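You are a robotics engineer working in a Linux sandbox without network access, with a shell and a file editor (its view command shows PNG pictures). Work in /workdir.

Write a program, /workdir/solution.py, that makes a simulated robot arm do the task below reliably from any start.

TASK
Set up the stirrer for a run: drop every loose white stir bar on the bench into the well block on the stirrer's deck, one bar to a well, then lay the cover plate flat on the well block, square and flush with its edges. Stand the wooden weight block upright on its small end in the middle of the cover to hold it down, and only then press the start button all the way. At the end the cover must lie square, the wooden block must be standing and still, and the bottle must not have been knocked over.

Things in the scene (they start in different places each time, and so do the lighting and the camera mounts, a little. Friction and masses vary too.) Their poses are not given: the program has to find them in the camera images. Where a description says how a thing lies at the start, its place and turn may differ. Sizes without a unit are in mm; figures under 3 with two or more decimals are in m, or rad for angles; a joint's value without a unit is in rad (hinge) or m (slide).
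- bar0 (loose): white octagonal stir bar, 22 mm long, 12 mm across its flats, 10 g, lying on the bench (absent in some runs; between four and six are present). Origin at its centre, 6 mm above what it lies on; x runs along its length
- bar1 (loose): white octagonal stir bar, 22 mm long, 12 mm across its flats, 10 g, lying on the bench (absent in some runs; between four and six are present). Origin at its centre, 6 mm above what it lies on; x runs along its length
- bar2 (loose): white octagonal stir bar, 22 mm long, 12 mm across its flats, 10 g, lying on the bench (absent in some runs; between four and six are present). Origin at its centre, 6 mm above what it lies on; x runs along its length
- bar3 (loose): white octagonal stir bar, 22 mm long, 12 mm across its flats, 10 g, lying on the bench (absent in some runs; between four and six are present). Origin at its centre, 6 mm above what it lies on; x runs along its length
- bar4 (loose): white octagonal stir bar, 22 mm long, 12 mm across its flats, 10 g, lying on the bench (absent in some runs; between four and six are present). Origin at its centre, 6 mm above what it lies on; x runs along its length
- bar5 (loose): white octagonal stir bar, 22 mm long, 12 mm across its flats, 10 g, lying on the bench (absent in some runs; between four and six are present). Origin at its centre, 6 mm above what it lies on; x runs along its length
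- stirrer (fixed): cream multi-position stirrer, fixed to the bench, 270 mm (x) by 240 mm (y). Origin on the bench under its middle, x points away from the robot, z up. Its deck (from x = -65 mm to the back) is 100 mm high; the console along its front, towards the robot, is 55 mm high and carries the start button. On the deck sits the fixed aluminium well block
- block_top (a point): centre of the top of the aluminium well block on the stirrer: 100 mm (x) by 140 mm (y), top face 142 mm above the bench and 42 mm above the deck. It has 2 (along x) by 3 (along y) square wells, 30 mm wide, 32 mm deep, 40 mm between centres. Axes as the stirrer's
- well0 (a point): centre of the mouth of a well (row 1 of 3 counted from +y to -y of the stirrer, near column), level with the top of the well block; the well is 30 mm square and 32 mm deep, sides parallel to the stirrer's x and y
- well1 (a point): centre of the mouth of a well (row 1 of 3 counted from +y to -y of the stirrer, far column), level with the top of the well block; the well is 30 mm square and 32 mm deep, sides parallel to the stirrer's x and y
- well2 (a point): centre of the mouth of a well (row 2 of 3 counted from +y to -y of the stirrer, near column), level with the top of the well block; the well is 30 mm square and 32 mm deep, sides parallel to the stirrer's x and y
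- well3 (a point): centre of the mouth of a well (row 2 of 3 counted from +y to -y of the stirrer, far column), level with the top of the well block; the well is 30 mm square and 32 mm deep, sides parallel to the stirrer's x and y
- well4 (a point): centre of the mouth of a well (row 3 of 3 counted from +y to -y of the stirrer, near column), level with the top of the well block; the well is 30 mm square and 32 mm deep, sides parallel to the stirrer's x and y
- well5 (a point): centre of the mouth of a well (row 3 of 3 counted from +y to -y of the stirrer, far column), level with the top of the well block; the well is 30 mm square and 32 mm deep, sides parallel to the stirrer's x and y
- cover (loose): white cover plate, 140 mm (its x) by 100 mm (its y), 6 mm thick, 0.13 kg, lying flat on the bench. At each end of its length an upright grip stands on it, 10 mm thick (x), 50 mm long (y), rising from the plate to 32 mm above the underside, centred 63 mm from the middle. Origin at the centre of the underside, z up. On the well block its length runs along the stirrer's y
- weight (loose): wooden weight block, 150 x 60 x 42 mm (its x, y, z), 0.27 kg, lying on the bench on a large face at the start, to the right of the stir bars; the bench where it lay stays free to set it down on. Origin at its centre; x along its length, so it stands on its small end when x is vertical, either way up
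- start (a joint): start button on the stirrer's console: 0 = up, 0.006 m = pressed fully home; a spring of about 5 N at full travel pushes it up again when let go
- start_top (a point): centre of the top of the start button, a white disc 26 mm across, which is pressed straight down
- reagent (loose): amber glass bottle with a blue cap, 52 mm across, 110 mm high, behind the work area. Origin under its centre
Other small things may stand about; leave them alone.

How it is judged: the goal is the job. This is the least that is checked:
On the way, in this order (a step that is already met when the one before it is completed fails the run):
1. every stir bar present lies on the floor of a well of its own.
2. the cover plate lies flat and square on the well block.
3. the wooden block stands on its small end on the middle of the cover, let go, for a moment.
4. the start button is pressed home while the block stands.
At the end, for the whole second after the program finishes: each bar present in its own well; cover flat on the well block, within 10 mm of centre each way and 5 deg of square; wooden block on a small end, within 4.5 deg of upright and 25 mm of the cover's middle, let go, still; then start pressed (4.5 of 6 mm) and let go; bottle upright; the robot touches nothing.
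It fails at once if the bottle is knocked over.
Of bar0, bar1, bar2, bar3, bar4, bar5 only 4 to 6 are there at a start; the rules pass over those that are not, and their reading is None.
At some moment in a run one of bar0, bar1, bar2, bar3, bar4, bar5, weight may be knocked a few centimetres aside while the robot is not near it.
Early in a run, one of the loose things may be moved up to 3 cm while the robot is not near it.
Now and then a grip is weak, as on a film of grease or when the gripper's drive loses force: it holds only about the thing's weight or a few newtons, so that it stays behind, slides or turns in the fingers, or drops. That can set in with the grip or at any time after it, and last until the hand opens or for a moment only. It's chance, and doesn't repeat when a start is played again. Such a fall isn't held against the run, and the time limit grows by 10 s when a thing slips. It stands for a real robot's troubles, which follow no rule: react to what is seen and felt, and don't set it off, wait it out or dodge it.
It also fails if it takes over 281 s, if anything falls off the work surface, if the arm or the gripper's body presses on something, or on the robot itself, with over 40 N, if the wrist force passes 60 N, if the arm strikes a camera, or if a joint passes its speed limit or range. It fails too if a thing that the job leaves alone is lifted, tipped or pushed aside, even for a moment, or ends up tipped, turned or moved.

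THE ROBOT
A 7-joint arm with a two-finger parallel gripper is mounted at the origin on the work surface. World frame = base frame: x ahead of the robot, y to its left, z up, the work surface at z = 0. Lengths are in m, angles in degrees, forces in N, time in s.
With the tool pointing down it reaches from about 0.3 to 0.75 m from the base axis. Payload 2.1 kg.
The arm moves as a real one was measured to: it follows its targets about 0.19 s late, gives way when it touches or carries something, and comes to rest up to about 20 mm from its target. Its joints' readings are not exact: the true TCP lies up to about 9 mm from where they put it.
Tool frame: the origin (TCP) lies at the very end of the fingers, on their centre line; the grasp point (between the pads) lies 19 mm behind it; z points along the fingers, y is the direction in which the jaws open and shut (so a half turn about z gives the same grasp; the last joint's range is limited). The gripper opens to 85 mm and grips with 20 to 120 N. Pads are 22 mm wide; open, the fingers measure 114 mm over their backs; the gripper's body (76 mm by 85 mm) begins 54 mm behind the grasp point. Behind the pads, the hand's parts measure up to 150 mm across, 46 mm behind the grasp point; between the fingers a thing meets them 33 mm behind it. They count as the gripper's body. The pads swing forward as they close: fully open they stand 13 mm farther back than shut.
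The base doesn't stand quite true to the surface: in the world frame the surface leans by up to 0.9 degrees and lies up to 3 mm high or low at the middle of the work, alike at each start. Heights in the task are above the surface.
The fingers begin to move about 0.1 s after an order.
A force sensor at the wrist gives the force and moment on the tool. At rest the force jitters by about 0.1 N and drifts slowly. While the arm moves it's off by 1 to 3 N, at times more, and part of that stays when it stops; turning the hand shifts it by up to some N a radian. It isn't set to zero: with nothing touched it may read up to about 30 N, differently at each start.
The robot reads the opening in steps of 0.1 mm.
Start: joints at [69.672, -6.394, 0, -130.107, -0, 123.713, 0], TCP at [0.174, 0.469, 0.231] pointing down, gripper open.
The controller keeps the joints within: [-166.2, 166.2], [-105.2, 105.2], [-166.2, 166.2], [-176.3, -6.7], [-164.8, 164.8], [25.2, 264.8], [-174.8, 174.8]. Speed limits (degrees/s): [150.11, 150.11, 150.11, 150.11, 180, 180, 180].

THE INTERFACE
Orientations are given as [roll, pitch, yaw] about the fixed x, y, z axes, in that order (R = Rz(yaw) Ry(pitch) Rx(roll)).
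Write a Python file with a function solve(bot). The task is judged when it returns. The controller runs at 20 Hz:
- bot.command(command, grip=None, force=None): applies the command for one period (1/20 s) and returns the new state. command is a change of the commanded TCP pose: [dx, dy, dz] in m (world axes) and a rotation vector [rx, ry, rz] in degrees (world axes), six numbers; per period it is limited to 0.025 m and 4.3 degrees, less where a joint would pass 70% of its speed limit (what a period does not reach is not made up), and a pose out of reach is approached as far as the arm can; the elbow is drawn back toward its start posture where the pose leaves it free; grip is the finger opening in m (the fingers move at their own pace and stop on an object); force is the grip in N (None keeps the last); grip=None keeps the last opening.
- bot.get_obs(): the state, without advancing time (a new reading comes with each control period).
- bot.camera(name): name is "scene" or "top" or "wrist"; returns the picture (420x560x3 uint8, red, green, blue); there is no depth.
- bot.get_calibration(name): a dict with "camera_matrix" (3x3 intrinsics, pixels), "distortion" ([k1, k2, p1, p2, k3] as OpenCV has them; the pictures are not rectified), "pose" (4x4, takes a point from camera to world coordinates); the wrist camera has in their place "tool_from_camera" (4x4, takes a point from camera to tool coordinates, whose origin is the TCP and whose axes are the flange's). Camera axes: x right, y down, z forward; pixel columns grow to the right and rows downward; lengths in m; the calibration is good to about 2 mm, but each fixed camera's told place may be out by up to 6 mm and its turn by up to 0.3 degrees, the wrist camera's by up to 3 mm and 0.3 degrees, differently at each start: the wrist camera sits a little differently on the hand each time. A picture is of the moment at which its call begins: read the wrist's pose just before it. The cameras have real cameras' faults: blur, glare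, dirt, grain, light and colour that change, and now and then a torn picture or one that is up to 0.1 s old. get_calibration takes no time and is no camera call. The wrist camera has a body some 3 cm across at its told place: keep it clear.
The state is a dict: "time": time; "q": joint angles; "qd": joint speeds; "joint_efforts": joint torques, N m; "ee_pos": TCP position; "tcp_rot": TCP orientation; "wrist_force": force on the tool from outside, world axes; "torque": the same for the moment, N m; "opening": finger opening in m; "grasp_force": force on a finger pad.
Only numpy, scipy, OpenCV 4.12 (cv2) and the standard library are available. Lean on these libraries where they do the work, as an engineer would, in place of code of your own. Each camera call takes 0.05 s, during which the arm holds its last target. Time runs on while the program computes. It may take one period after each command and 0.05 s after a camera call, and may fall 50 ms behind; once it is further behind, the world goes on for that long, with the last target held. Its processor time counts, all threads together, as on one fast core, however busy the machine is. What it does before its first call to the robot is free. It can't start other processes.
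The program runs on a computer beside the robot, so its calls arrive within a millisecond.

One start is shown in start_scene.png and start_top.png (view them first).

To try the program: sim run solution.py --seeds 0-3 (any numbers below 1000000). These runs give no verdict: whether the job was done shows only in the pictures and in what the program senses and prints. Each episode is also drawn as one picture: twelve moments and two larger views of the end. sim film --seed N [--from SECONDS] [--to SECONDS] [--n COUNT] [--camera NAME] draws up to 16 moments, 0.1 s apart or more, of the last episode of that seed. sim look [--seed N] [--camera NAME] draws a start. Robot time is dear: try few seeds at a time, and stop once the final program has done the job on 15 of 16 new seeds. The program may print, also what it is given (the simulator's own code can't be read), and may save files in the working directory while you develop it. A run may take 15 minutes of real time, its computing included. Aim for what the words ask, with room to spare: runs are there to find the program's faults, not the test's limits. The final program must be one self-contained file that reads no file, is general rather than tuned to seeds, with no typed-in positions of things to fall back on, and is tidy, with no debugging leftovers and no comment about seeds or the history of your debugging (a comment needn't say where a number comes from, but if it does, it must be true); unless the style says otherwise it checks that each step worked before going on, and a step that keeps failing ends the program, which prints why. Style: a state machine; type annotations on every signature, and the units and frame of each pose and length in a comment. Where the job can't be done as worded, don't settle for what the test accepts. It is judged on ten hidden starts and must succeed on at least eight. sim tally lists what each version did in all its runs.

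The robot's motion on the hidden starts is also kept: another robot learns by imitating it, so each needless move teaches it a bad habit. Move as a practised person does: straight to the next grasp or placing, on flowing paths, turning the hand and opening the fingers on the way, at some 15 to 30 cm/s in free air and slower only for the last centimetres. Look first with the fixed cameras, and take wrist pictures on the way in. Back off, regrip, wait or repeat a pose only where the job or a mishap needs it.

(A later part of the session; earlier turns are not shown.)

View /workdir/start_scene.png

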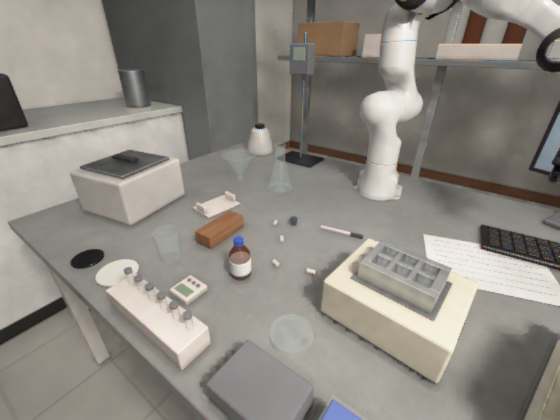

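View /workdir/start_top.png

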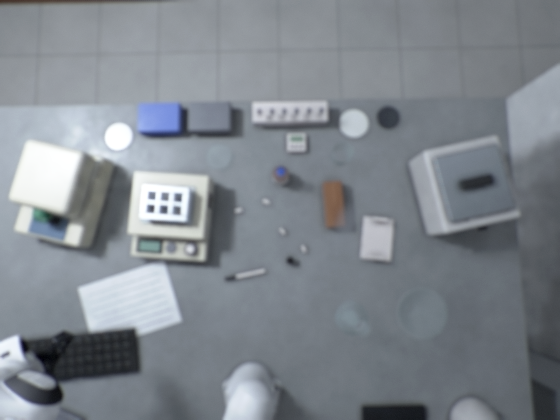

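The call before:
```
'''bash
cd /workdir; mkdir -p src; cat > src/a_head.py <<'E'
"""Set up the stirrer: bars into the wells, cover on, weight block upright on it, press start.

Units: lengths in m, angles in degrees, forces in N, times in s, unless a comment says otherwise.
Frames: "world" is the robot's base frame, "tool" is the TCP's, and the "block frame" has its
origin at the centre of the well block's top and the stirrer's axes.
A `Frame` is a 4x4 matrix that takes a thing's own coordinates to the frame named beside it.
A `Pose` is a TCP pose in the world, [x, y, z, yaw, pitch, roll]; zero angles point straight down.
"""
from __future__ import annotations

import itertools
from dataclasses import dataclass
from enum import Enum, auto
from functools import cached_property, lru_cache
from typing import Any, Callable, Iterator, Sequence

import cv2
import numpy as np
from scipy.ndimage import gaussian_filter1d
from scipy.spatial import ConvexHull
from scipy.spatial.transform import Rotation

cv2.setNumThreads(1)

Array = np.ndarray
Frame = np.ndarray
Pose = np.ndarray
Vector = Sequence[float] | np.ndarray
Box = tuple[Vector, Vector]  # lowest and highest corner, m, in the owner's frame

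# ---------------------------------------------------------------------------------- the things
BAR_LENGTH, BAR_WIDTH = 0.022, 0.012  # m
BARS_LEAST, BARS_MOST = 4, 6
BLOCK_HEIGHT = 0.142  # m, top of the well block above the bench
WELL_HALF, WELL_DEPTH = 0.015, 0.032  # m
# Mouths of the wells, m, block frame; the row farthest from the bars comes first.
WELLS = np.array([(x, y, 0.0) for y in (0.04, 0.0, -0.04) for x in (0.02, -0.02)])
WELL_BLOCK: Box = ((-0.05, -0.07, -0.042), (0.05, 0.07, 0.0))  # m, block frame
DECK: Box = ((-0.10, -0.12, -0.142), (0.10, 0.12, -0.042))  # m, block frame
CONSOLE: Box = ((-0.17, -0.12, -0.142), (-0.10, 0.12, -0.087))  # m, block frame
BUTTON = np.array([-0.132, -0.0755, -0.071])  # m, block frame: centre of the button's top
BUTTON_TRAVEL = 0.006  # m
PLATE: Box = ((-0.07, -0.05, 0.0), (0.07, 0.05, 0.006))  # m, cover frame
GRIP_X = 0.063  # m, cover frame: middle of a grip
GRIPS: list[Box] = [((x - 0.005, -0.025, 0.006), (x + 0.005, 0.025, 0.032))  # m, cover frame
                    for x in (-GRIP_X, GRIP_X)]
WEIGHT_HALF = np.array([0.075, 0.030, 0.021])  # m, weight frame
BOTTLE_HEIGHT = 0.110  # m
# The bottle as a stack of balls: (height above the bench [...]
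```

View /workdir/pics/a.png

View /workdir/pics/b.png

View /workdir/pics/c.png

```text
[594.6 263.2 142.   -5.3   0.    0. ] [ 0.619 -0.008  0.   ] [ 453.  -408.7  -16.4] 0.97 [ 587.1 -307.2   21.   -33.9    0.     0. ] [0.08 0.01 0.08 0.03 0.04]
   he [-0.1  2.1 -1.   0.   0.   0. ] 1.0
   t 0.012018680572509766
[595.5 273.7 142.    8.4   0.    0. ] [0.64  0.103 0.   ] [ 520.1 -465.2    3.2] 0.91 [ 529.6 -140.    21.    -7.     0.     0. ] [0.06 0.01 0.09 0.03 0.04]
   he [ 1.2  3.2 -1.1  0.   0.   0. ] 0.9722222222222222
   t 0.016471147537231445
[607.7 240.5 142.   -8.7   0.    0. ] [ 0.697 -0.011  0.   ] [ 561.2 -304.2  -11.9] 0.98 [ 473.5 -182.4   21.  -177.1    0.     0. ] [0.06 0.01 0.11 0.03 0.04]
   he [-0.6  1.   1.7  0.   0.   0. ] 0.9722222222222222
   t 0.016141176223754883
[592.3 266.6 142.    6.    0.    0. ] [ 0.643 -0.083  0.   ] [436.1 198.1   4.8] 0.4 [ 583.1 -257.3   30.  -170.2    0.    90. ] [0.06 0.01 0.07 0.02 0.03]
   he [2.2 0.2 0.2 0.  0.  0. ] 0.9444444444444444
   t 0.010738849639892578
[600.8 256.1 142.   -9.9   0.    0. ] [ 0.688 -0.068  0.   ] [ 471.3 -316.    16.2] 0.95 [ 648.  -200.1   21.   178.8    0.     0. ] [0.06 0.01 0.09 0.03 0.03]
   he [-0.7  4.1 -2.9  0.   0.   0. ] 0.9444444444444444
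   t 0.01367640495300293
[607.4 257.5 142.   -4.3   0.    0. ] [0.628 0.055 0.   ] [ 408.5 -438.3  -17.1] 0.9 [ 526.8 -205.8   21.    -7.1    0.     0. ] [0.06 0.01 0.08 0.02 0.03]
   he [-2.5  0.4  0.4  0.   0.   0. ] 1.0
   t 0.012284517288208008
[609.3 240.7 142.    5.9   0.    0. ] [ 0.658 -0.059  0.   ] [ 452.  -465.5    3.6] 0.88 [ 548.4 -337.    21.   -33.3    0.     0. ] [0.05 0.01 0.09 0.03 0.03]
   he [ 0.   0.  -0.8  0.   0.   0. ] 1.0
   t 0.011304378509521484
[583.4 233.5 142.   -8.2   0.    0. ] [ 0.691 -0.014  0.   ] [ 428.7 -427.9  -14.7] 0.94 [ 577.  -314.8   21.    -3.9    0.     0. ] [0.05 0.01 0.08 0.03 0.03]
   he [2.5 0.9 0.3 0.  0.  0. ] 1.0
   t 0.010188579559326172
[593.9 226.6 142.  -10.8   0.    0. ] [ 0.613 -0.032  0.   ] [ 542.4 -357.6   95.8] 0.63 [ 516.  -239.1   21.  -159.7    0.     0. ] [0.06 0.01 0.08 0.02 0.03]
   he [ 1.4  0.2 -1.7  0.   0.   0. ] 0.9861111111111112
   t 0.012914419174194336
[581.4 266.3 142.   -6.9   0.    0. ] [0.625 0.016 0.   ] [ 600.8 -296.5    2.5] 0.89 [ 676.5 -152.2   21.  -170.4    0.     0. ] [0.05 0.01 0.08 0.03 0.03]
   he [-1.   1.6 -2.3  0.   0.   0. ] 0.9583333333333334
   t 0.010254144668579102
[572.  233.5 142.    2.1   0.    0. ] [ 0.709 -0.05   0.   ] [ 542.4 -387.8   17.6] 0.95 [ 598.3 -234.1   21.    -8.7    0.     0. ] [0.05 0.01 0.08 0.03 0.03]
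   he [-0.4  1.2 -1.9  0.   0.   0. ] 1.0
   t 0.011833667755126953
[604.3 245.5 142.    7.2   0.    0. ] [0.652 0.007 0.   ] [ 517.6 -371.5  -14.6] 0.94 [ 464.6 -188.    21.  -175.1    0.     0. ] [0.07 0.01 0.1  0.03 0.04]
   he [ 1.5  0.6 -0.6  0.   0.   0. ] 0.9861111111111112
   t 0.012703657150268555
[585.  272.3 142.    6.2   0.    0. ] [0.64  0.004 0.   ] [ 649.2 -243.4    5.6] 0.97 [ 494.1 -111.9   21.    -6.5    0.     0. ] [0.06 0.01 0.09 0.03 0.04]
   he [ 0.8  2.4 -1.1  0.   0.   0. ] 1.0
   t 0.014139413833618164
[609.3 261.9 142.   -5.3   0.    0. ] [ 0.664 -0.002  0.   ] [ 459.3 -447.   -23.2] 0.95 [ 645.4 -146.7   21.   -12.3    0.     0. ] [0.06 0.01 0.08 0.03 0.03]
   he [ 0.  -0.3 -1.9  0.   0.   0. ] 1.0
   t 0.011253833770751953
[613.8 230.7 142.   -6.8   0.    0. ] [ 0.7   -0.002  0.   ] [ 449.  -393.9    3.3] 0.95 [ 582.2 -273.9   21.  -175.6    0.     0. ] [0.05 0.01 0.08 0.02 0.03]
   he [1.6 3.  0.4 0.  0.  0. ] 1.0
   t 0.012148618698120117
[590.9 236.6 142.   -1.7   0.    0. ] [ 0.634 -0.098  0.   ] [ 481.1 -306.2    1.5] 0.97 [ 665.7 -257.4   21.   -21.9    0.     0. ] [0.05 0.01 0.07 0.02 0.03]
   he [ 0.3  0.2 -2.4  0.   0.   0. ] 0.9305555555555556
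   t 0.012305974960327148
```

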